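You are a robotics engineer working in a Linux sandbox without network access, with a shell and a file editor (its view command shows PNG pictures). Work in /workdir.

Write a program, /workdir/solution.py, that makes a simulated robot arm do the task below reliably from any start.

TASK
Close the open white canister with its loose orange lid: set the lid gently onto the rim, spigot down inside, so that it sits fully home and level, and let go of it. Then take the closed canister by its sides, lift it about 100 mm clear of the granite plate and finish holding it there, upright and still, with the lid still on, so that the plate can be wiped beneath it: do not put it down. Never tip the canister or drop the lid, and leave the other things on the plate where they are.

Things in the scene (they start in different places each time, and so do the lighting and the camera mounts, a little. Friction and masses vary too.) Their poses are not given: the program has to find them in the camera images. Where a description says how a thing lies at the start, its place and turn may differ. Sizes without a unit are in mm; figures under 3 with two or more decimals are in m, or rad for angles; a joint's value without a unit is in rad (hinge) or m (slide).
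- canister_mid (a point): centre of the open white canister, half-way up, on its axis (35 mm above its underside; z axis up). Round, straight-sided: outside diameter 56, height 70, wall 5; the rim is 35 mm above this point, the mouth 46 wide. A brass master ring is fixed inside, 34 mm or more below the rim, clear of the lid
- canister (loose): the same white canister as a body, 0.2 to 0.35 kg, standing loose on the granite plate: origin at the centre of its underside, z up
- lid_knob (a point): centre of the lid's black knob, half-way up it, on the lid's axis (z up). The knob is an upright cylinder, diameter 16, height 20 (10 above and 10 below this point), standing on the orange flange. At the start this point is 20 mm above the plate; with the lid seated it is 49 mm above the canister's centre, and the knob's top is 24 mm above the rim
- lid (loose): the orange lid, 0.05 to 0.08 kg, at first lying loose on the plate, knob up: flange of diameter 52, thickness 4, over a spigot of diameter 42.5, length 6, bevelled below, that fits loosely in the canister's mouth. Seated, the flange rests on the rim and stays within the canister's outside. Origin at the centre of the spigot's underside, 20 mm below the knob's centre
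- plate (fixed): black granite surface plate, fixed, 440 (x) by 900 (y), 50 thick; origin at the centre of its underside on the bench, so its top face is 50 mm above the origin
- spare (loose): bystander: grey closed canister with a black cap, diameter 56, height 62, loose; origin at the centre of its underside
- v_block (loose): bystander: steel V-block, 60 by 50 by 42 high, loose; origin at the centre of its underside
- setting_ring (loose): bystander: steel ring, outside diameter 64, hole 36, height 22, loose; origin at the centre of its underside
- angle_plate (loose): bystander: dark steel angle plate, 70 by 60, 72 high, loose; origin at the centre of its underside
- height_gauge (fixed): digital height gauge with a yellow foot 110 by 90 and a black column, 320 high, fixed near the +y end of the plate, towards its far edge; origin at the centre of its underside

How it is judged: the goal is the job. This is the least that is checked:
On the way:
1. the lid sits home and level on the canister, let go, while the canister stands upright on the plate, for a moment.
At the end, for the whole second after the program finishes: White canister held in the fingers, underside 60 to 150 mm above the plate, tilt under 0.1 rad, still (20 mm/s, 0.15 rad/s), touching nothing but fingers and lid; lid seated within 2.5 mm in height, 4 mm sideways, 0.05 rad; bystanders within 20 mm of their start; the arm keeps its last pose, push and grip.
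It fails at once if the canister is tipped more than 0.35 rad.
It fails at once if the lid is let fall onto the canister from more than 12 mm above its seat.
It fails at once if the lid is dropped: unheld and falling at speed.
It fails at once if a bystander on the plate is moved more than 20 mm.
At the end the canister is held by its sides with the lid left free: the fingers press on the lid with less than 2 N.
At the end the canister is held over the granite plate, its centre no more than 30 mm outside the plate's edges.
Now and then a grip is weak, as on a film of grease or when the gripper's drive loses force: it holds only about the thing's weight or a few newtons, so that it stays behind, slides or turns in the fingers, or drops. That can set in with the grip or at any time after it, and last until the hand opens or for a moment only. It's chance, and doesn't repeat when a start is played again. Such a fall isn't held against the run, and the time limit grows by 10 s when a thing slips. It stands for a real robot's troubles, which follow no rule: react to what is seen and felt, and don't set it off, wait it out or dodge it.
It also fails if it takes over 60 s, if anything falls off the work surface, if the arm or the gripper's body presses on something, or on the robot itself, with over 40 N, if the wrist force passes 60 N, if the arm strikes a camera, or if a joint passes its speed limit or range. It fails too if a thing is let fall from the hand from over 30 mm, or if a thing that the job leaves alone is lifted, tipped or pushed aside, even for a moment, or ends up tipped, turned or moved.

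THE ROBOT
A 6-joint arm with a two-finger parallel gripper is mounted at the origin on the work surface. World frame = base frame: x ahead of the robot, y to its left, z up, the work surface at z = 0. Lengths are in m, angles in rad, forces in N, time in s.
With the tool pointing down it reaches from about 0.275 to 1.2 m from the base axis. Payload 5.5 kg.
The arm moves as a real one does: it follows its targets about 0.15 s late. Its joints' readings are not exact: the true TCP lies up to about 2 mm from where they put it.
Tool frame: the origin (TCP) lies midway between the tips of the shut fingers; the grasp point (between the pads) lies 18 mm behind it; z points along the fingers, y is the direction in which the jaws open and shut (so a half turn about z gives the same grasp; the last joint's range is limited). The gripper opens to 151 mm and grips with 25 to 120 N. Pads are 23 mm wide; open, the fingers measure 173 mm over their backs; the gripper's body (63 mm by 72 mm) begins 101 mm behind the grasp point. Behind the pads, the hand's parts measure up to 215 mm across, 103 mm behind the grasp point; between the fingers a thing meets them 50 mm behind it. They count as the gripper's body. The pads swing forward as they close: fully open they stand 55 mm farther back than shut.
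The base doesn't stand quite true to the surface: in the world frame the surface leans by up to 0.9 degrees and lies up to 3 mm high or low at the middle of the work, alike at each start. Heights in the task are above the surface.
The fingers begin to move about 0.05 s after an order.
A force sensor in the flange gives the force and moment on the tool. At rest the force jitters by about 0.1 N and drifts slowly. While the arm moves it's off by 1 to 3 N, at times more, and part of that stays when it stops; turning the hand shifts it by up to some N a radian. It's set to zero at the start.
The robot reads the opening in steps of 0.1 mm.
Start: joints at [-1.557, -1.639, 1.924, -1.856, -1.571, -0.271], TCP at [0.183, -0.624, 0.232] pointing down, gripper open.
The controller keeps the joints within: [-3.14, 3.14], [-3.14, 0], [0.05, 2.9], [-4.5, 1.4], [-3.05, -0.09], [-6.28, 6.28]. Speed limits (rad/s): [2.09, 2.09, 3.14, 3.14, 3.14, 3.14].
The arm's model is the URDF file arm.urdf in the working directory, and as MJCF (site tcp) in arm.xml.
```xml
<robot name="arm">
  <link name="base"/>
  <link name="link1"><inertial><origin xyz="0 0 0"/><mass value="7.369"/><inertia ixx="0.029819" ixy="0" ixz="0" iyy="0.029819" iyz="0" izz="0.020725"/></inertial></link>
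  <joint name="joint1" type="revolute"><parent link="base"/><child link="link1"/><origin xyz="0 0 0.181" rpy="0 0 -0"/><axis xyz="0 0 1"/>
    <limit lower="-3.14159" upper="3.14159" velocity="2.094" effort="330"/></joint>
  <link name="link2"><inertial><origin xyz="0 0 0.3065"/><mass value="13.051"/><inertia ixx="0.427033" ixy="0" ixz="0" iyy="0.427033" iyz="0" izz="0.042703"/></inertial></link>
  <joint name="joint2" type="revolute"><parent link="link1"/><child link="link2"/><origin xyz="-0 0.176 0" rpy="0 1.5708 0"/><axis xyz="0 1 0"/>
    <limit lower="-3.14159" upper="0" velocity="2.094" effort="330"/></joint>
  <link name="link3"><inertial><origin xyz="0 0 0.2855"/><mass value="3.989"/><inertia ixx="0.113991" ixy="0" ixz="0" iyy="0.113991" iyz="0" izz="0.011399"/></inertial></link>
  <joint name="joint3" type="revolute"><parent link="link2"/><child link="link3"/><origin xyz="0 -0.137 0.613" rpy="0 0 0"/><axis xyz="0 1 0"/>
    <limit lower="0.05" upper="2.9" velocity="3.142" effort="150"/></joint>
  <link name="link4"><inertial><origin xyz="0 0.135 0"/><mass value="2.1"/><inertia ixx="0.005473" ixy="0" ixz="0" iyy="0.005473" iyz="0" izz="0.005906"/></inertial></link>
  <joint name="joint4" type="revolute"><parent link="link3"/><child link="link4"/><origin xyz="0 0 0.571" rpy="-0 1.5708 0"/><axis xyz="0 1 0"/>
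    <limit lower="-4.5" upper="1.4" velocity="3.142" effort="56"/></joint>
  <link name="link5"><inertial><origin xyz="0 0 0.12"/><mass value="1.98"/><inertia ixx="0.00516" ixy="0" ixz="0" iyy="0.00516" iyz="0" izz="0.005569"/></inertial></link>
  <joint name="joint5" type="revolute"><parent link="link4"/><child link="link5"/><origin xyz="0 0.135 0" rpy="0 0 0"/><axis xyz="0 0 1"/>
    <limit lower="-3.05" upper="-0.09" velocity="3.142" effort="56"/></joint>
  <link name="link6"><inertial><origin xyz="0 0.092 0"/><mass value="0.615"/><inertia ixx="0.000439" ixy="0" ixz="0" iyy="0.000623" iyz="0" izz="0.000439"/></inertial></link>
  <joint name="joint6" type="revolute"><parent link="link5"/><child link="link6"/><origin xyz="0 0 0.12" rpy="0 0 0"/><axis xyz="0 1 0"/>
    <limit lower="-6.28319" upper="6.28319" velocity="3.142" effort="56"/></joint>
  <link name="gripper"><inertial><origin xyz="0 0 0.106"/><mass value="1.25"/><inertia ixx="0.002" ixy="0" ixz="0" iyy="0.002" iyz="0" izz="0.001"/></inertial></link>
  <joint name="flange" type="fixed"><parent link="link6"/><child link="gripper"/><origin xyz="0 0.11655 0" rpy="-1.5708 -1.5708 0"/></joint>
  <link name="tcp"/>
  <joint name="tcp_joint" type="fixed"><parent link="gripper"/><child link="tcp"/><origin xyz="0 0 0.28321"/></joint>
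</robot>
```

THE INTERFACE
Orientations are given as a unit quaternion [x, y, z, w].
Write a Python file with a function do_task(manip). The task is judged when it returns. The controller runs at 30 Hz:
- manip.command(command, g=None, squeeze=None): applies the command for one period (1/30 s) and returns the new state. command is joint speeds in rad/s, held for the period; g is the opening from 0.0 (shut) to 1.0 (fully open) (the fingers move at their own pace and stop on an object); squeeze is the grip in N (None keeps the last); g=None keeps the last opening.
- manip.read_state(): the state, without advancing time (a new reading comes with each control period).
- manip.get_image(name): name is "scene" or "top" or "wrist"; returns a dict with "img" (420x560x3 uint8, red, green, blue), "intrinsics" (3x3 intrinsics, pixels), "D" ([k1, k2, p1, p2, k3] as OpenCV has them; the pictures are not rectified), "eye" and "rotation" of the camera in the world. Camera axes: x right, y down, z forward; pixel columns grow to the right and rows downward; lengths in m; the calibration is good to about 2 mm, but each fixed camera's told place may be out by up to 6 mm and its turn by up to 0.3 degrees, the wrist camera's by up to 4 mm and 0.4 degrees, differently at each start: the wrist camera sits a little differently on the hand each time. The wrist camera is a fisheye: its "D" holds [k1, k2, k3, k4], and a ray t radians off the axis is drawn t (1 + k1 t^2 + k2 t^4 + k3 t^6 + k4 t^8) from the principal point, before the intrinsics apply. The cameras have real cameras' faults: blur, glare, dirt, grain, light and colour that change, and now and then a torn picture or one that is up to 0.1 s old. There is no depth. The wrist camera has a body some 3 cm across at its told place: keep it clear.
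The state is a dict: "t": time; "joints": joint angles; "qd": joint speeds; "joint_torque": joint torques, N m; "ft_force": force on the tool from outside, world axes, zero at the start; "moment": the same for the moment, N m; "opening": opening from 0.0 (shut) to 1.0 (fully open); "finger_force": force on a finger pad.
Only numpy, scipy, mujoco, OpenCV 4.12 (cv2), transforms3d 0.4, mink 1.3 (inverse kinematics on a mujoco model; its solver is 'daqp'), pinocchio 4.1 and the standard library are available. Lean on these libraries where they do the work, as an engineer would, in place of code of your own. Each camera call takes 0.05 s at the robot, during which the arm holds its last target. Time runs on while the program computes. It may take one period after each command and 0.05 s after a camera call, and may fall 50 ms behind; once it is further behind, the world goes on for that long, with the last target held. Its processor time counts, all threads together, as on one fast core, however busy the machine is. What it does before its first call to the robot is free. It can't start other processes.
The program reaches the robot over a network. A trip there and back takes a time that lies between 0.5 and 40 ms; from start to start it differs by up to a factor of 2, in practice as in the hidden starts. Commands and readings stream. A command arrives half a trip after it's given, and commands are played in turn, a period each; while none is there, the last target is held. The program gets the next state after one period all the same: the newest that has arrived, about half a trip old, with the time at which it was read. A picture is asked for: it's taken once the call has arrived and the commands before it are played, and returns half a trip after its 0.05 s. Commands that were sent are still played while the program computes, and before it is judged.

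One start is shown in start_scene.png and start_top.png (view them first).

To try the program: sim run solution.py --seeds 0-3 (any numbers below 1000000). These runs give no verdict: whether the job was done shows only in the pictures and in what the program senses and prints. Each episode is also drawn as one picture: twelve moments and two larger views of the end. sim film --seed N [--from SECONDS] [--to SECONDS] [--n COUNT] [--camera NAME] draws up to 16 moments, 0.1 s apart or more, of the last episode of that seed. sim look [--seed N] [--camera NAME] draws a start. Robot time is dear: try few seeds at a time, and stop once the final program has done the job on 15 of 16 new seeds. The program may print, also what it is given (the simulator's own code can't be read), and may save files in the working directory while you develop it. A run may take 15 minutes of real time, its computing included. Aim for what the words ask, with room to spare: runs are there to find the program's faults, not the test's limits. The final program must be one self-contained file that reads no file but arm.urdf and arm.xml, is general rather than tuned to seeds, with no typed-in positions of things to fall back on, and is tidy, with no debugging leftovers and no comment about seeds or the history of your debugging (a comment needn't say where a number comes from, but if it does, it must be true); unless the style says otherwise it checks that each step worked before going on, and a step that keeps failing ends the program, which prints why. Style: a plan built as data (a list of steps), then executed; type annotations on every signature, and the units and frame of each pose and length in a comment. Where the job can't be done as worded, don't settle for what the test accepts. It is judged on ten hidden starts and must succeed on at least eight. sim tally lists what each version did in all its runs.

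View /workdir/start_scene.png

View /workdir/start_top.png

```bash
cd /workdir; ls -la; cat arm.xml; sim --help; nproc
```

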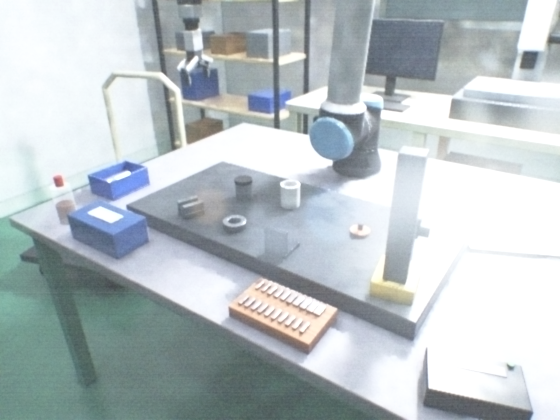

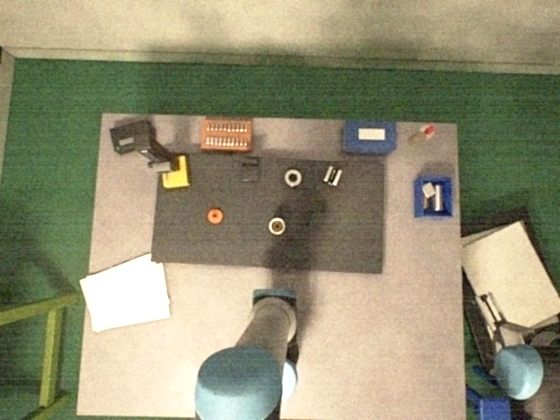

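```text
total 620
drwxr-xr-x  3 agent agent   4096 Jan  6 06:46 .
drwxr-xr-x 23 root  root    4096 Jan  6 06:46 ..
-rw-r--r--  1 agent agent   2863 Jan  1  1970 arm.urdf
-rw-r--r--  1 agent agent   1917 Jan  1  1970 arm.xml
drwxr-xr-x  2 agent agent   4096 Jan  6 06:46 pics
-rw-r--r--  1 agent agent 264504 Jan  1  1970 start_scene.png
-rw-r--r--  1 agent agent 345563 Jan  1  1970 start_top.png
<mujoco model="arm">
  <compiler angle="radian" eulerseq="XYZ"/>
  <worldbody>
    <body name="link1" pos="0 0 0.181" euler="0 0 -0">
      <joint name="joint1" axis="0 0 1" range="-3.14159 3.14159" armature="7.42"/>
      <inertial pos="0 0 0" mass="7.369" fullinertia="0.029819 0.029819 0.020725 0 0 0"/>
      <body name="link2" pos="-0 0.176 0" euler="0 1.5708 0">
        <joint name="joint2" axis="0 1 0" range="-3.14159 0" armature="7.43"/>
        <inertial pos="0 0 0.3065" mass="13.051" fullinertia="0.427033 0.427033 0.042703 0 0 0"/>
        <body name="link3" pos="0 -0.137 0.613" euler="0 0 0">
          <joint name="joint3" axis="0 1 0" range="0.05 2.9" armature="2.79"/>
          <inertial pos="0 0 0.2855" mass="3.989" fullinertia="0.113991 0.113991 0.011399 0 0 0"/>
          <body name="link4" pos="0 0 0.571" euler="-0 1.5708 0">
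            <joint name="joint4" axis="0 1 0" range="-4.5 1.4" armature="0.85"/>
            <inertial pos="0 0.135 0" mass="2.1" fullinertia="0.005473 0.005473 0.005906 0 0 0"/>
            <body name="link5" pos="0 0.135 0" euler="0 0 0">
              <joint name="joint5" axis="0 0 1" range="-3.05 -0.09" armature="0.842"/>
              <inertial pos="0 0 0.12" mass="1.98" fullinertia="0.00516 0.00516 0.005569 0 0 0"/>
              <body name="link6" pos="0 0 0.12" euler="0 0 0">
                <joint name="joint6" axis="0 1 0" range="-6.28319 6.28319" armature="0.833"/>
                <inertial pos="0 0.092 0" mass="0.615" fullinertia="0.000439 0.000623 0.000439 0 0 0"/>
                <body name="gripper" pos="0 0.11655 0" euler="-1.5708 -1.5708 0">
                  <inertial pos="0 0 0.106" mass="1.25" diaginertia="0.002 0.002 0.001"/>
                  <site name="tcp" pos="0 0 0.28321"/>
                </body>
              </body>
            </body>
          </body>
        </body>
      </body>
    </body>
  </worldbody>
</mujoco>usage: sim [-h] {run,look,film,tally} ...

positional arguments:
  {run,look,film,tally}

options:
  -h, --help            show this help message and exit
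4
```

```bash
cd /workdir; sim run --help; sim look --help; sim film --help; mkdir -p dev; cat > dev/probe.py <<'E'
import numpy as np, cv2, pickle, time
def do_task(manip):
    s=manip.read_state(); print(s)
    out={}
    for n in ("scene","top","wrist"):
        d=manip.get_image(n); out[n]=d
        print(n,{k:v for k,v in d.items() if k!='img'})
    out['s']=s
    pickle.dump(out,open('/workdir/dev/p_%d.pkl'%(time.time()*1000),'wb'))
E
sim run dev/probe.py --seeds 0-7 > dev/probe.log; head -80 dev/probe.log; ls dev pics
```

```text
usage: sim run [-h] [--seeds SEEDS] [--film] program

positional arguments:
  program

options:
  -h, --help     show this help message and exit
  --seeds SEEDS
  --film
usage: sim look [-h] [--seed SEED] [--camera CAMERA]

options:
  -h, --help       show this help message and exit
  --seed SEED
  --camera CAMERA
usage: sim film [-h] [--seed SEED] [--from START] [--to STOP] [--n N]
                [--camera CAMERA]

options:
  -h, --help       show this help message and exit
  --seed SEED
  --from START
  --to STOP
  --n N
  --camera CAMERA
seed 0: ran (1.45 s)
  peaks (forces smoothed over 0.04 s; joint_speed as a share of its limit): {'wrist_N': 0.04, 'joint_speed': 0.0}
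  printed:
    {'t': 0.0, 'joints': array([-1.55700454, -1.6387023 ,  1.92420873, -1.85629844, -1.5707994 ,
           -0.27101199]), 'qd': array([ 0.00078839, -0.00045071, -0.00178653, -0.00035541, -0.00162565,
           -0.00012286]), 'joint_torque': array([-5.26563746e-02, -4.13667509e+01, -4.70200759e+01, -4.50588389e+00,
           -3.22756617e-02,  5.51947531e-03]), 'ft_force': array([0., 0., 0.]), 'moment': array([-5.64104985e-05, -7.93713736e-04,  4.80125693e-04]), 'finger_force': 0.0, 'opening': 1.0}
    scene {'intrinsics': array([[426.06666667,   0.        , 277.98333333],
           [  0.        , 426.06666667, 206.81666667],
           [  0.        ,   0.        ,   1.        ]]), 'D': array([0.0041, 0.    , 0.    , 0.    , 0.    ]), 'eye': array([1.41668183, 0.63515847, 0.64915797]), 'rotation': array([ 0.39632446,  0.76119559, -0.45711831, -0.23356165])}
    top {'intrinsics': array([[305.98166667,   0.        , 280.67833333],
           [  0.        , 305.795     , 213.79333333],
           [  0.        ,   0.        ,   1.        ]]), 'D': array([0., 0., 0., 0., 0.]), 'eye': array([0.4185948 , 0.00989206, 1.21165058]), 'rotation': array([-0.70349912,  0.70820409, -0.04645682,  0.03711761])}
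    wrist {'intrinsics': array([[232.001875,   0.      , 276.4025  ],
           [  0.      , 232.290625, 208.84375 ],
           [  0.      ,   0.      ,   1.      ]]), 'D': array([-1.84e-02, -1.22e-03, -1.33e-03,  4.00e-05]), 'eye': array([ 0.22513585, -0.71403888,  0.45550914]), 'rotation': array([-0.14058749,  0.97317351,  0.18032057, -0.02555309])}
seed 1: ran (1.45 s)
  peaks (forces smoothed over 0.04 s; joint_speed as a share of its limit): {'wrist_N': 0.04, 'joint_speed': 0.0}
  printed:
    {'t': 0.0, 'joints': array([-1.55699897, -1.6386972 ,  1.92420095, -1.85630399, -1.57079782,
           -0.27099725]), 'qd': array([-0.00028279,  0.0003044 , -0.00155806,  0.00022481,  0.00135512,
            0.00122873]), 'joint_torque': array([-4.98370564e-02, -4.13837993e+01, -4.70136413e+01, -4.50395314e+00,
           -1.79090436e-02,  1.24260338e-02]), 'ft_force': array([0., 0., 0.]), 'moment': array([0.00919959, 0.00613271, 0.00346651]), 'finger_force': 0.0, 'opening': 1.0}
    scene {'intrinsics': array([[426.06666667,   0.        , 277.98333333],
           [  0.        , 426.06666667, 206.81666667],
           [  0.        ,   0.        ,   1.        ]]), 'D': array([0.0041, 0.    , 0.    , 0.    , 0.    ]), 'eye': array([1.41989866, 0.61332847, 0.61105202]), 'rotation': array([ 0.40360069,  0.7526961 , -0.46049013, -0.24187578])}
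    top {'intrinsics': array([[305.98166667,   0.        , 280.67833333],
           [  0.        , 305.795     , 213.79333333],
           [  0.        ,   0.        ,   1.        ]]), 'D': array([0., 0., 0., 0., 0.]), 'eye': array([0.40085733, 0.02069214, 1.23239855]), 'rotation': array([-0.69870657,  0.71254281, -0.04824882,  0.04199913])}
    wrist {'intrinsics': array([[232.001875,   0.      , 276.4025  ],
           [  0.      , 232.290625, 208.84375 ],
           [  0.      ,   0.      ,   1.      ]]), 'D': array([-1.84e-02, -1.22e-03, -1.33e-03,  4.00e-05]), 'eye': array([ 0.22513446, -0.71403893,  0.45550735]), 'rotation': array([-0.14058749,  0.97317351,  0.18032057, -0.02555309])}
seed 2: ran (1.45 s)
  peaks (forces smoothed over 0.04 s; joint_speed as a share of its limit): {'wrist_N': 0.04, 'joint_speed': 0.0}
  printed:
    {'t': 0.0, 'joints': array([-1.55699147, -1.63869701,  1.92420454, -1.85629896, -1.57080388,
           -0.27099278]), 'qd': array([-0.00047596, -0.00066273,  0.00074974,  0.00084817,  0.00060455,
           -0.00126186]), 'joint_torque': array([-5.26096697e-02, -4.13952594e+01, -4.70205840e+01, -4.50614307e+00,
           -3.10959696e-02, -9.04601739e-03]), 'ft_force': array([0., 0., 0.]), 'moment': array([-0.00014122,  0.0013365 ,  0.00100785]), 'finger_force': 0.0, 'opening': 1.0}
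    scene {'intrinsics': array([[426.06666667,   0.        , 277.98333333],
           [  0.        , 426.06666667, 206.81666667],
           [  0.        ,   0.        ,   1.        ]]), 'D': array([0.0041, 0.    , 0.    , 0.    , 0.    ]), 'eye': array([1.43614689, 0.6411613 , 0.63507569]), 'rotation': array([ 0.4029907 ,  0.7547126 , -0.46653584, -0.22439187])}
    top {'intrinsics': array([[305.98166667,   0.        , 280.67833333],
           [  0.        , 305.795     , 213.79333333],
           [  0.        ,   0.        ,   1.        ]]), 'D': array([0., 0., 0., 0., 0.]), 'eye': array([0.41222826, 0.03770492, 1.2376493 ]), 'rotation': array([ 0.71145233, -0.69981267,  0.05628535, -0.03049222])}
    wrist {'intrinsics': array([[232.001875,   0.      , 276.4025  ],
           [  0.      , 232.290625, 208.84375 ],
           [  0.      ,   0.      ,   1.      ]]), 'D': array([-1.84e-02, -1.22e-03, -1.33e-03,  4.00e-05]), 'eye': array([ 0.22513566, -0.71404135,  0.45550397]), 'rotation': array([-0.14058749,  0.97317351,  0.18032057, -0.02555309])}
seed 3: ran (1.45 s)
  peaks (forces smoothed over 0.04 s; joint_speed as a share of its limit): {'wrist_N': 0.04, 'joint_speed': 0.0}
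  printed:
    {'t': 0.0, 'joints': array([-1.55699687, -1.63869801,  1.92419897, -1.8562996 , -1.57079032,
           -0.27100019]), 'qd': array([-7.31060592e-04,  8.05292827e-04, -6.57816113e-05,  1.15651951e-03,
           -6.40055040e-04, -8.98098574e-04]), 'joint_torque': array([-6.34910907e-02, -4.14145135e+01, -4.70235130e+01, -4.49155721e+00,
           -2.49609276e-02, -1.54536281e-03]), 'ft_force': array([0., 0., 0.]), 'moment': array([-0.00724233,  0.00113435,  0.00552101]), 'finger_force': 0.0, 'opening': 1.0}
    scene {'intrinsics': array([[426.06666667,   0.        , 277.98333333],
           [  0.        , 426.06666667, 206.81666667],
           [  0.        ,   0.        ,   1.        ]]), 'D': array([0.0041, 0.    , 0.    , 0.    , 0.    ]), 'eye': array([1.43535573, 0.62573531, 0.6365099 ]), 'rotation': array([ 0.40164135,  0.7565161 , -0.46191477, -0.23022242])}
    top {'intrinsics': array([[305.98166667,   0.        , 280.67833333],
           [  0.        , 305.795     , 213.79333333],
           [  0.        ,   0.        ,   1.        ]]), 'D': array([0., 0., 0., 0., 0.]), 'eye': array([0.42524609, 0.02091836, 1.23888662]), 'rotation': array([ 0.71460762, -0.69798999,  0.03339271, -0.03210685])}
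    wrist {'intrinsics': array([[232.001875,   0.      , 276.4025  ],
           [  0.      , 232.290625, 208.84375 ],
           [  0.      ,   0.      ,   1.      ]]), 'D': array([-1.84e-02, -1.22e-03, -1.33e-03,  4.00e-05]), 'eye': array([ 0.22513588, -0.71403944,  0.45550808]), 'rotation': array([-0.14058749,  0.97317351,  0.18032057, -0.02555309])}
seed 4: ran (1.45 s)
  peaks (forces smoothed over 0.04 s; joint_speed as a share of its limit): {'wrist_N': 0.04, 'joint_speed': 0.0}
  printed:
    {'t': 0.0, 'joints': array([-1.55699765, -1.63869696,  1.92420297, -1.85629513, -1.57079666,
           -0.27100057]), 'qd': array([-0.00015551,  0.00039815, -0.0006759 , -0.00040215, -0.00104899,
            0.00024561]), 'joint_torque': array([-5.48770002e-02, -4.14053468e+01, -4.70235712e+01, -4.50098736e+00,
           -4.27229450e-02, -6.79539238e-03]), 'ft_force': array([0., 0., 0.]), 'moment': array([ 0.00128473, -0.00240288,  0.01124429]), 'finger_force': 0.0, 'opening': 1.0}
    scene {'intrinsics': array([[426.06666667,   0.        , 277.98333333],
           [  0.        , 426.06666667, 206.81666667],
           [  0.        ,   0.        ,   1.        ]]), 'D': array([0.0041, 0.    , 0.    , 0.    , 0.    ]), 'eye': array([1.43293271, 0.65081265, 0.6358504 ]), 'rotation': array([ 0.40449974,  0.7498593 , -0.46693605, -0.23677357])}
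    top {'intrinsics': array([[305.98166667,   0.        , 280.67833333],
           [  0.        , 305.795     , 213.79333333],
           [  0.        ,   0.        ,   1.        ]]), 'D': array([0., 0., 0., 0., 0.]), 'eye': array([0.40187502, 0.00762696, 1.23594131]), 'rotation': array([ 0.70977202, -0.70140477,  0.04459787, -0.04760307])}
    wrist {'intrinsics': array([[232.001875,   0.      , 276.4025  ],
           [  0.      , 232.290625, 208.84375 ],
           [  0.      ,   0.      ,   1.      ]]), 'D': array([-1.84e-02, -1.22e-03, -1.33e-03,  4.00e-05]), 'eye': array([ 0.22513343, -0.71403822,  0.45550747]), 'rotation': array([-0.14058749,  0.97317351,  0.18032057, -0.02555309])}
dev:
p_1799218001079.pkl
p_1799218001154.pkl
p_1799218001157.pkl
p_1799218001200.pkl
p_1799218003575.pkl
p_1799218003579.pkl
p_1799218003632.pkl
p_1799218003636.pkl
probe.log
probe.py

pics:
```

```bash
cd /workdir; cat > dev/m.py <<'E'
import pickle,glob,cv2,numpy as np
P=[pickle.load(open(f,'rb')) for f in sorted(glob.glob('dev/p_*.pkl'))]
def mont(ims,c):
    return np.vstack([np.hstack(ims[i:i+c]) for i in range(0,len(ims),c)])
cv2.imwrite('dev/top.png',mont([cv2.resize(p['top']['img'][100:300,110:430,::-1],None,fx=2.5,fy=2.5,interpolation=cv2.INTER_CUBIC) for p in P],2))
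cv2.imwrite('dev/scene.png',mont([p['scene']['img'][...,::-1] for p in P],3+1))
cv2.imwrite('dev/wrist.png',mont([p['wrist']['img'][...,::-1] for p in P[:4]],2))
import mujoco
from scipy.spatial.transform import Rotation as R
m=mujoco.MjModel.from_xml_path('arm.xml');d=mujoco.MjData(m)
p=P[0];d.qpos[:]=p['s']['joints'];mujoco.mj_forward(m,d)
Rt=d.site_xmat[0].reshape(3,3);t=d.site_xpos[0];print(Rt,t)
print(Rt.T@(p['wrist']['eye']-t));print(Rt.T@R.from_quat(p['wrist']['rotation']).as_matrix())
E
python3 dev/m.py; ls pics; tail -5 dev/probe.log
```

View /workdir/dev/top.png

View /workdir/dev/scene.png

View /workdir/dev/wrist.png

```text
[[ 2.80963866e-01 -9.59718347e-01 -5.06836332e-06]
 [-9.59718347e-01 -2.80963866e-01  2.38764083e-06]
 [-3.71548966e-06  4.19336047e-06 -1.00000000e+00]] [ 0.18262278 -0.62383491  0.23200822]
[ 0.09851387 -0.01545423 -0.22349957]
[[ 1.96344433e-03 -9.33662349e-01 -3.58149079e-01]
 [ 9.99997601e-01  2.18083128e-03 -2.03045167e-04]
 [ 9.70638343e-04 -3.58147822e-01  9.33664391e-01]]
           [  0.        ,   0.        ,   1.        ]]), 'D': array([0., 0., 0., 0., 0.]), 'eye': array([0.39783021, 0.01109146, 1.21648385]), 'rotation': array([ 0.71599443, -0.69503913,  0.04476313, -0.04763251])}
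    wrist {'intrinsics': array([[232.001875,   0.      , 276.4025  ],
           [  0.      , 232.290625, 208.84375 ],
           [  0.      ,   0.      ,   1.      ]]), 'D': array([-1.84e-02, -1.22e-03, -1.33e-03,  4.00e-05]), 'eye': array([ 0.22513219, -0.71403765,  0.45550707]), 'rotation': array([-0.14058749,  0.97317351,  0.18032057, -0.02555309])}
8 run
```

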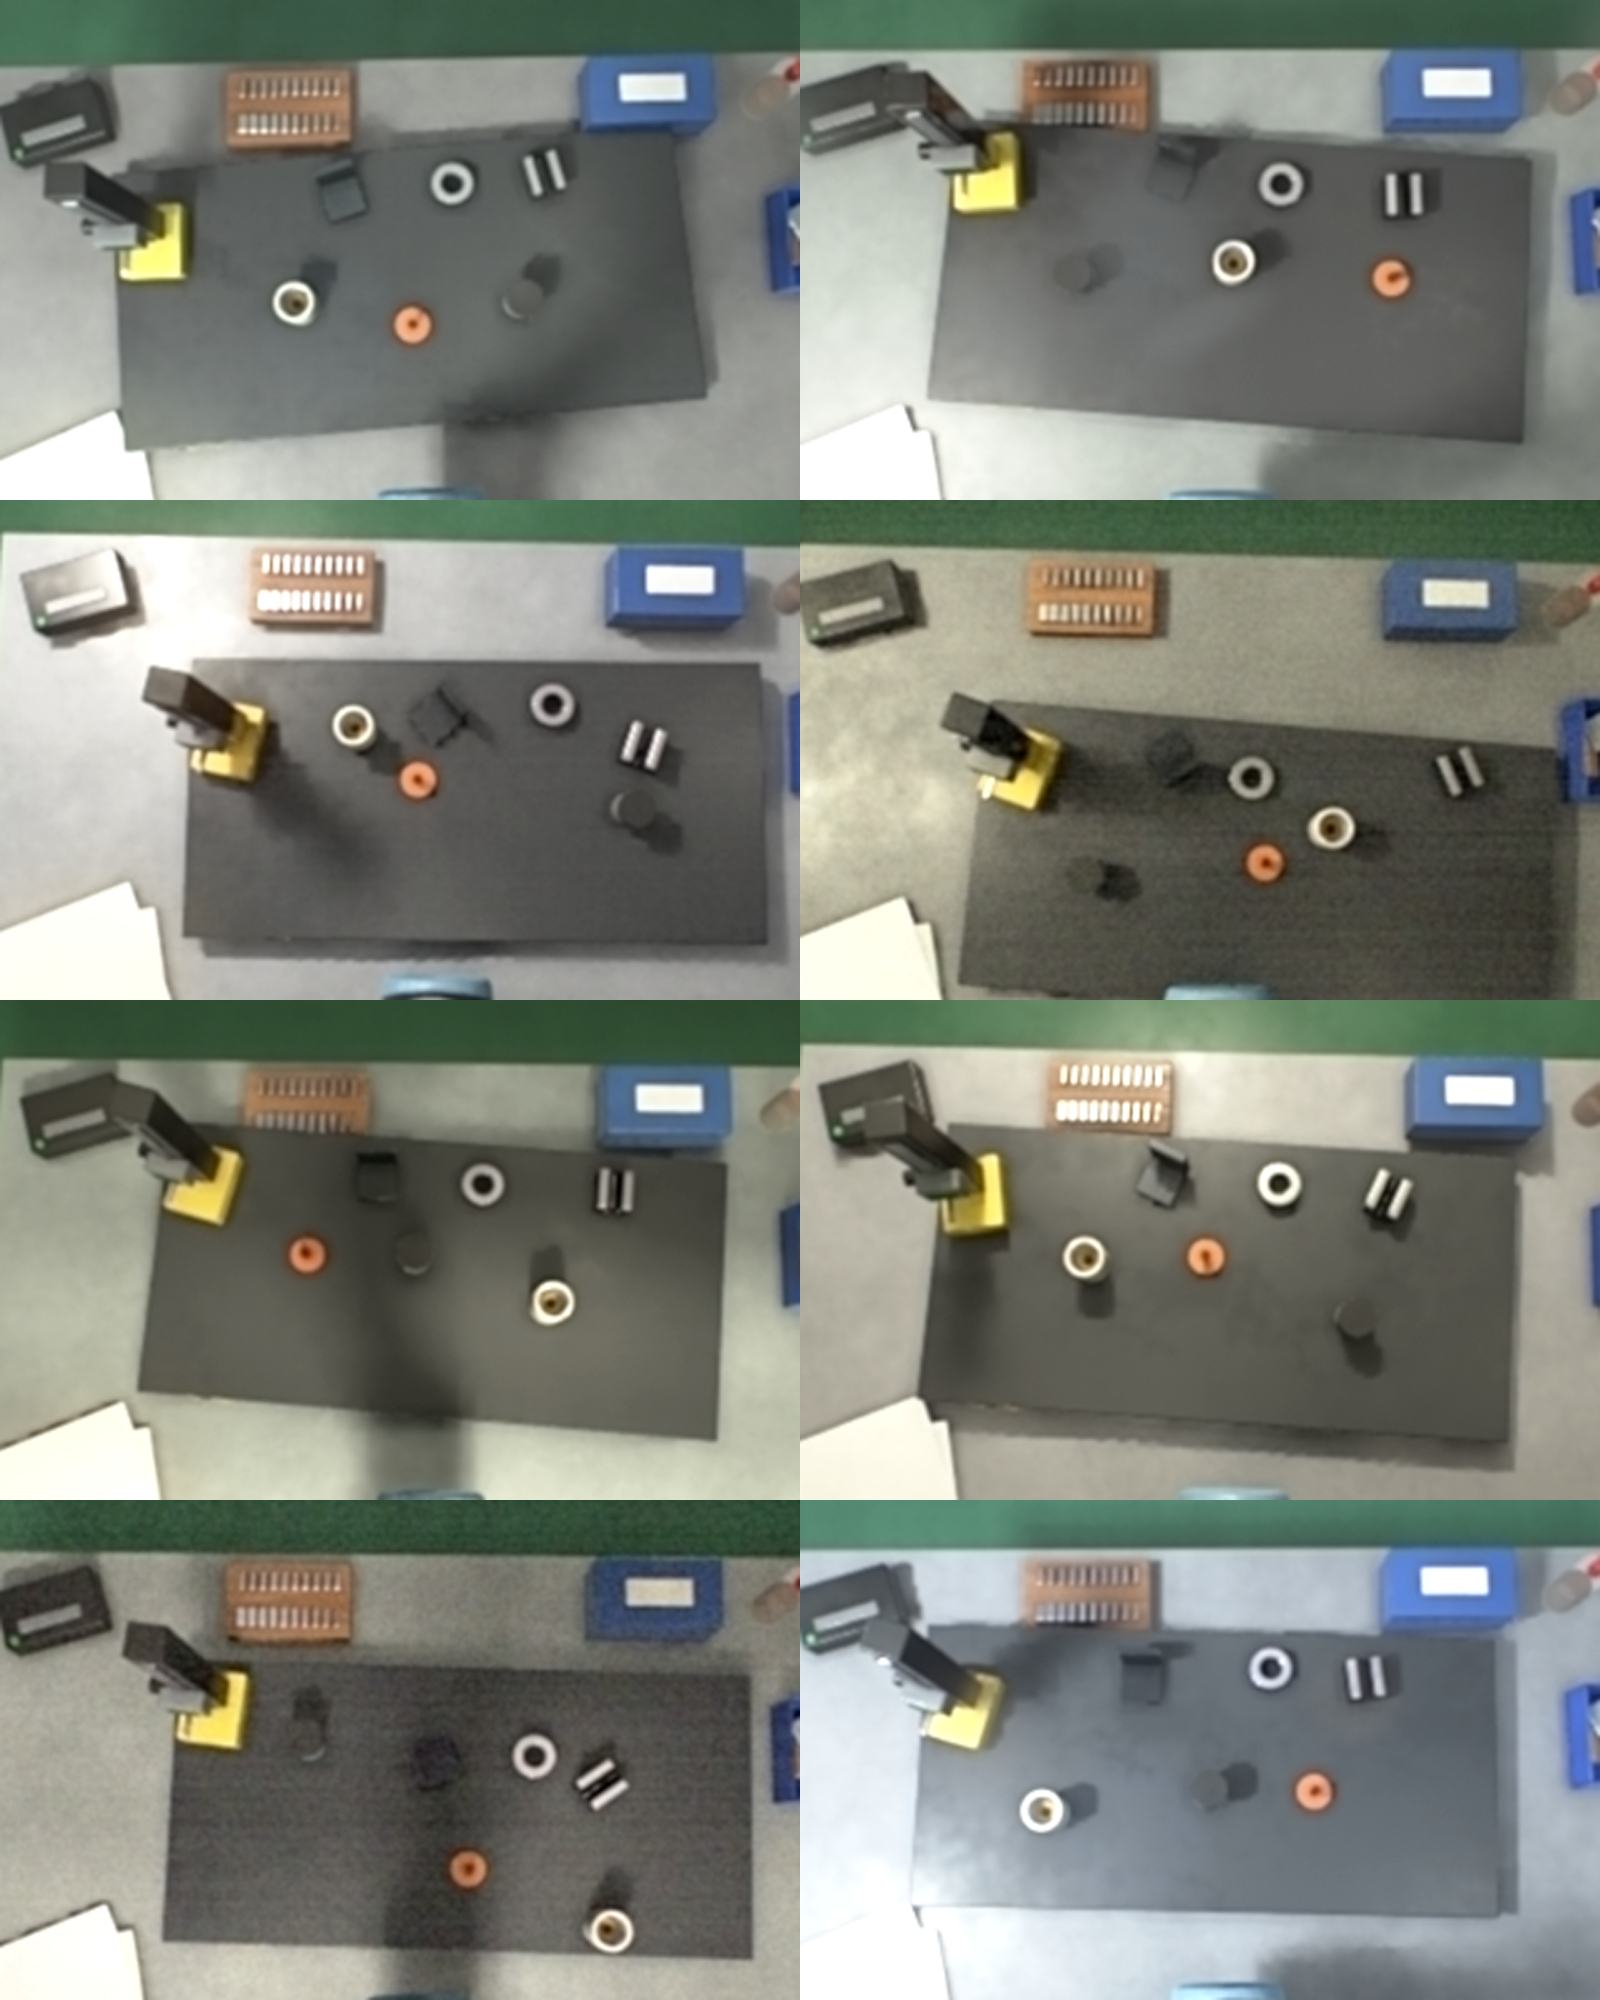

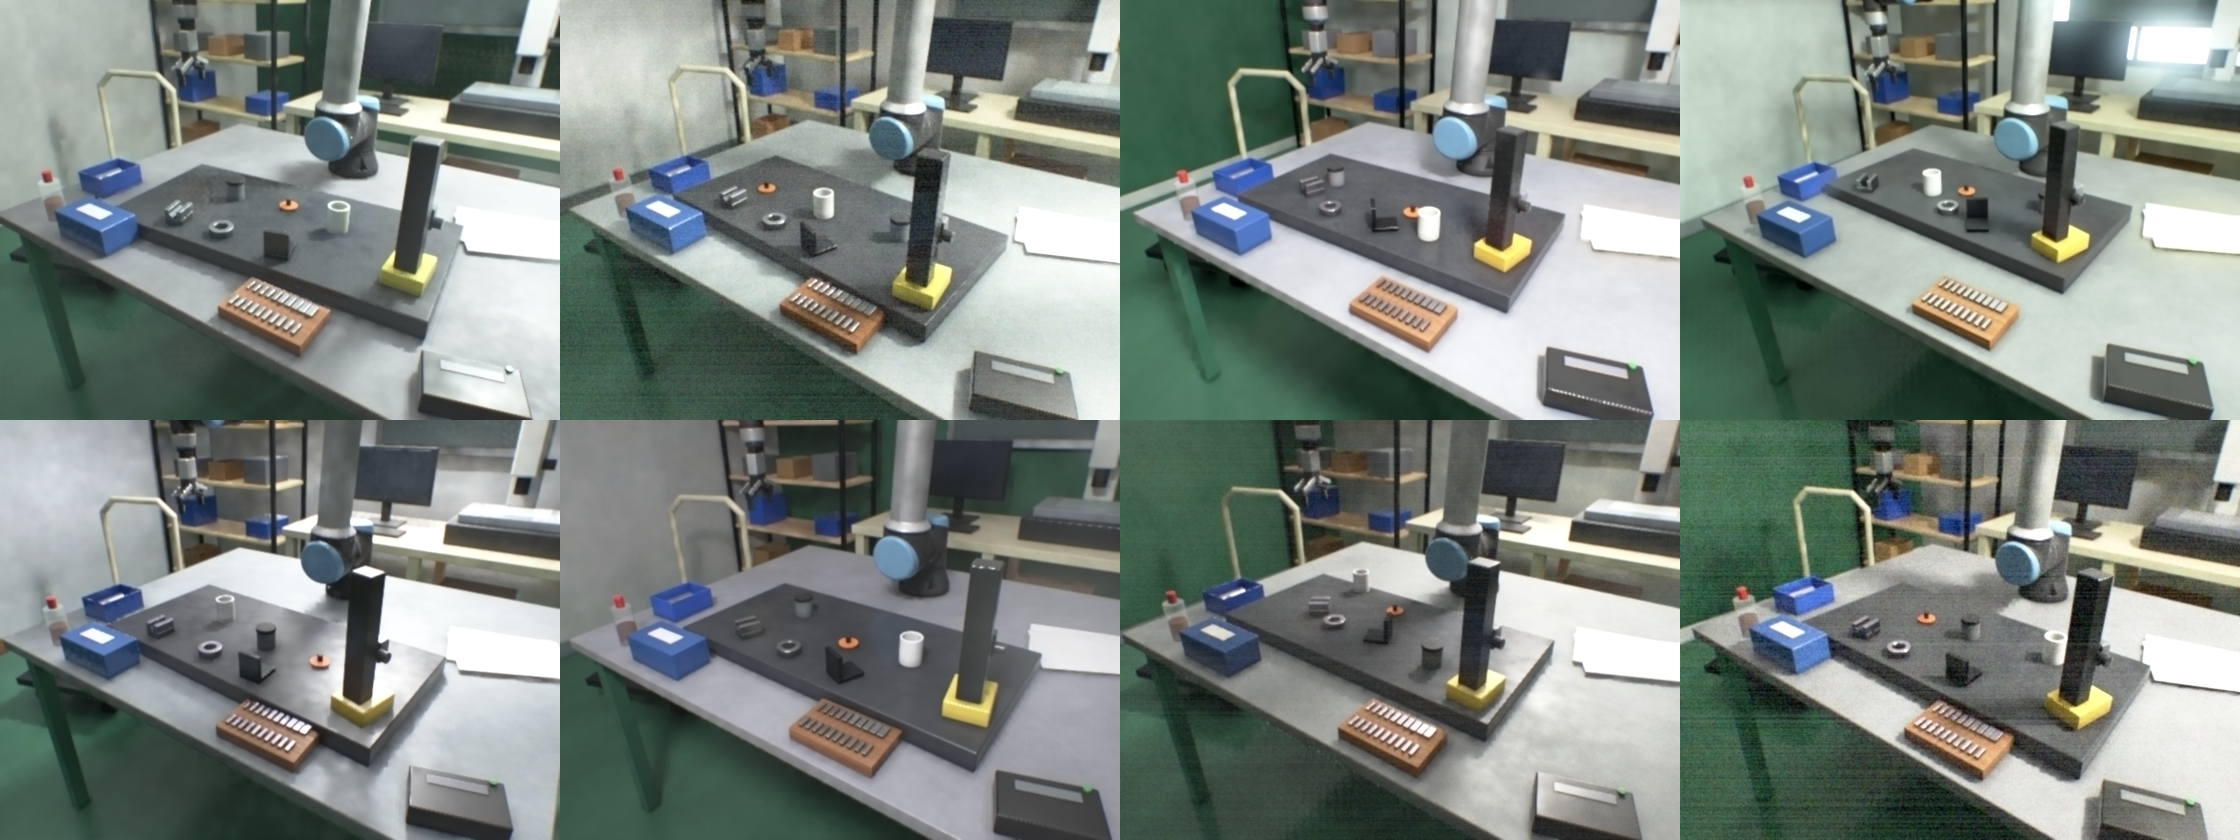

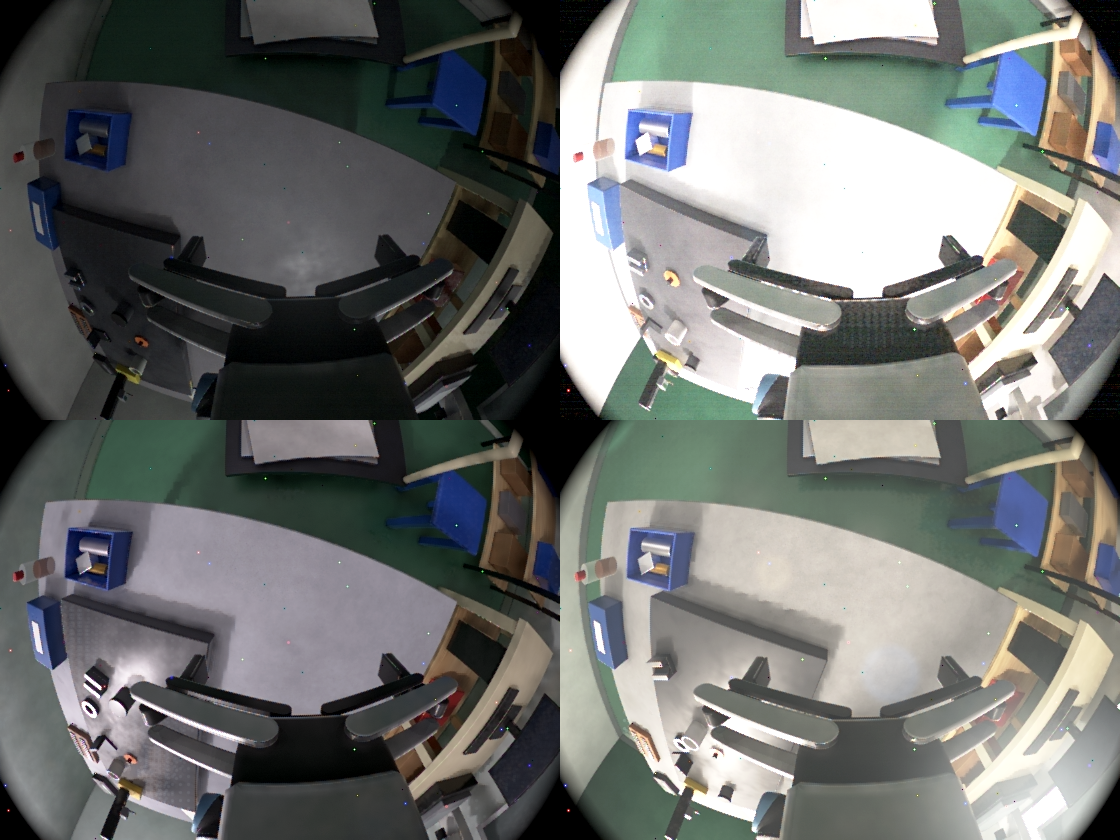

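```bash
cd /workdir; cat > dev/base.py <<'E'
from __future__ import annotations
from dataclasses import dataclass, field
from typing import Any, Callable
import cv2, mujoco, numpy as np
from scipy.optimize import least_squares
from scipy.spatial.transform import Rotation
cv2.setNumThreads(1)
Array=np.ndarray
DT=1/30
PLATE_TOP=0.05
@dataclass
class View:
    img: Array
    K: Array
    D: Array
    eye: Array
    rot: Array
    def project(self, pts):
        p=(pts-self.eye)@self.rot
        x,y,z=p[...,0],p[...,1],p[...,2]
        r=np.hypot(x,y)+1e-12
        if len(self.D)==4:
            t=np.arctan2(r,z); s=t*np.polyval([*self.D[::-1],1],t*t)/r
        else:
            s=(1+self.D[0]*(r/z)**2)/z
        return np.stack([self.K[0,0]*x*s+self.K[0,2],self.K[1,1]*y*s+self.K[1,2]],-1)
    def sample(self,pts,img=None):
        uv=self.project(pts).astype(np.float32)
        return cv2.remap(self.img if img is None else img,uv[...,0],uv[...,1],cv2.INTER_LINEAR,borderMode=cv2.BORDER_REPLICATE)
def mkview(d):
    return View(d['img'].astype(np.float32),np.array(d['intrinsics']),np.array(d['D']),np.array(d['eye']),Rotation.from_quat(d['rotation']).as_matrix())
CELL=0.002
def grid(z):
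    x,y=np.meshgrid(np.arange(0.25,0.95,CELL),np.arange(-0.6,0.6,CELL),indexing='ij')
    return np.stack([x,y,np.full_like(x,z)],-1)
def ring_stack(m,r,n=12):
    a=np.arange(n)*2*np.pi/n
    return np.stack([np.roll(m,(-int(round(r/CELL*np.cos(t))),-int(round(r/CELL*np.sin(t)))),(0,1)) for t in a])
def orange(img):
    return (img[...,0]-np.maximum(img[...,1],img[...,2]))
def peaks(score,g,n):
    score=score.copy();out=[]
    for _ in range(n):
        i=np.unravel_index(score.argmax(),score.shape);out.append((g[i],float(score[i])))
        cv2.circle(score,(int(i[1]),int(i[0])),20,-1e9,-1)
    return out
def spot_lid(v):
    g=grid(PLATE_TOP+0.01);m=cv2.GaussianBlur(orange(v.sample(g)),(0,0),1.2)
    s=ring_stack(m,0.018).mean(0)-ring_stack(np.abs(m),0.036).max(0)
    return peaks(cv2.GaussianBlur(s,(0,0),1.5),g,3)
def spot_can(v):
    g=grid(PLATE_TOP+0.07);im=v.sample(g);m=im.mean(-1)
    s=np.sort(ring_stack(m,0.0255,16)-ring_stack(m,0.040,16),0)[:8].mean(0)
    core=cv2.GaussianBlur(im,(0,0),4)
    out=[]
    for p,sc in peaks(cv2.GaussianBlur(s,(0,0),1),g,3):
        a=np.linspace(0,6.28,24)[None,:];r=np.array([0.006,0.010,0.014])[:,None]
        c=v.sample(p+np.stack([r*np.cos(a),r*np.sin(a),0*a*r],-1)).mean((0,1))
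        r=np.array([0.0255])[:,None]
        w=v.sample(p+np.stack([r*np.cos(a),r*np.sin(a),0*a*r],-1)).mean((0,1))
        out.append((p,sc,c,w))
    return out
E
cat > dev/t1.py <<'E'
exec(open('dev/base.py').read())
import pickle,glob,time
np.set_printoptions(precision=3,suppress=True)
for f in sorted(glob.glob('dev/p_*.pkl')):
    p=pickle.load(open(f,'rb'));v=mkview(p['top']);t=time.time()
    print([(a[:2],round(b)) for a,b in spot_lid(v)])
    for a,b,c,w in spot_can(v): print('   ',a[:2],round(b),c.round(),w.round())
    print(time.time()-t)
E
python3 dev/t1.py
```

```text
[(array([0.49 , 0.034]), 37), (array([ 0.886, -0.578]), 11), (array([0.648, 0.418]), 1)]
    [0.522 0.206] 117 [105.  98.  76.] [243. 245. 233.]
    [ 0.696 -0.03 ] 97 [55. 61. 58.] [193. 200. 195.]
    [0.59  0.398] 40 [255. 255. 130.] [246. 244. 143.]
0.07541799545288086
[(array([ 0.564, -0.254]), 35), (array([ 0.89, -0.58]), 8), (array([ 0.59 , -0.016]), 7)]
    [ 0.584 -0.014] 118 [115. 102.  77.] [241. 238. 227.]
    [ 0.698 -0.084] 96 [51. 52. 50.] [186. 187. 183.]
    [0.692 0.332] 42 [255. 253. 123.] [247. 240. 134.]
0.04819512367248535
[(array([0.544, 0.036]), 37), (array([0.62 , 0.134]), 7), (array([ 0.888, -0.58 ]), 5)]
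    [0.616 0.132] 113 [105.  89.  62.] [245. 240. 223.]
    [ 0.654 -0.162] 91 [41. 37. 36.] [180. 175. 174.]
    [ 0.598 -0.298] 31 [77. 71. 71.] [151. 146. 144.]
0.04679083824157715
[(array([ 0.44 , -0.062]), 36), (array([ 0.494, -0.166]), 7), (array([ 0.894, -0.58 ]), 6)]
    [ 0.49  -0.156] 118 [87. 70. 40.] [217. 209. 187.]
    [ 0.562 -0.036] 79 [39. 37. 26.] [158. 156. 143.]
    [ 0.578 -0.35 ] 18 [49. 46. 39.] [106. 103.  93.]
0.041794776916503906
[(array([0.602, 0.202]), 36), (array([ 0.88, -0.58]), 12), (array([ 0.534, -0.18 ]), 8)]
    [ 0.526 -0.17 ] 115 [129. 109.  71.] [246. 242. 221.]
    [ 0.702 -0.068] 88 [43. 39. 32.] [170. 166. 158.]
    [0.672 0.344] 32 [244. 217.  93.] [221. 197.  98.]
0.04191994667053223
[(array([0.594, 0.054]), 35), (array([0.588, 0.238]), 7), (array([ 0.89, -0.58]), 5)]
    [ 0.696 -0.054] 130 [67. 65. 50.] [250. 249. 237.]
    [0.578 0.228] 117 [117. 100.  64.] [245. 239. 216.]
    [ 0.686 -0.214] 32 [75. 74. 61.] [159. 158. 144.]
0.04220914840698242
[(array([ 0.43 , -0.072]), 30), (array([ 0.344, -0.288]), 7), (array([ 0.886, -0.58 ]), 6)]
    [ 0.596 -0.162] 115 [58. 51. 46.] [210. 203. 198.]
    [ 0.346 -0.272] 99 [113.  92.  64.] [244. 236. 221.]
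    [0.634 0.294] 30 [253. 231. 102.] [228. 208. 110.]
0.043236494064331055
[(array([ 0.532, -0.134]), 40), (array([0.684, 0.376]), 3), (array([0.298, 0.508]), 0)]
    [ 0.71  -0.066] 101 [64. 68. 80.] [215. 220. 232.]
    [0.504 0.266] 95 [165. 156. 134.] [253. 253. 253.]
    [0.628 0.38 ] 41 [255. 255. 174.] [246. 243. 179.]
0.04219532012939453
```

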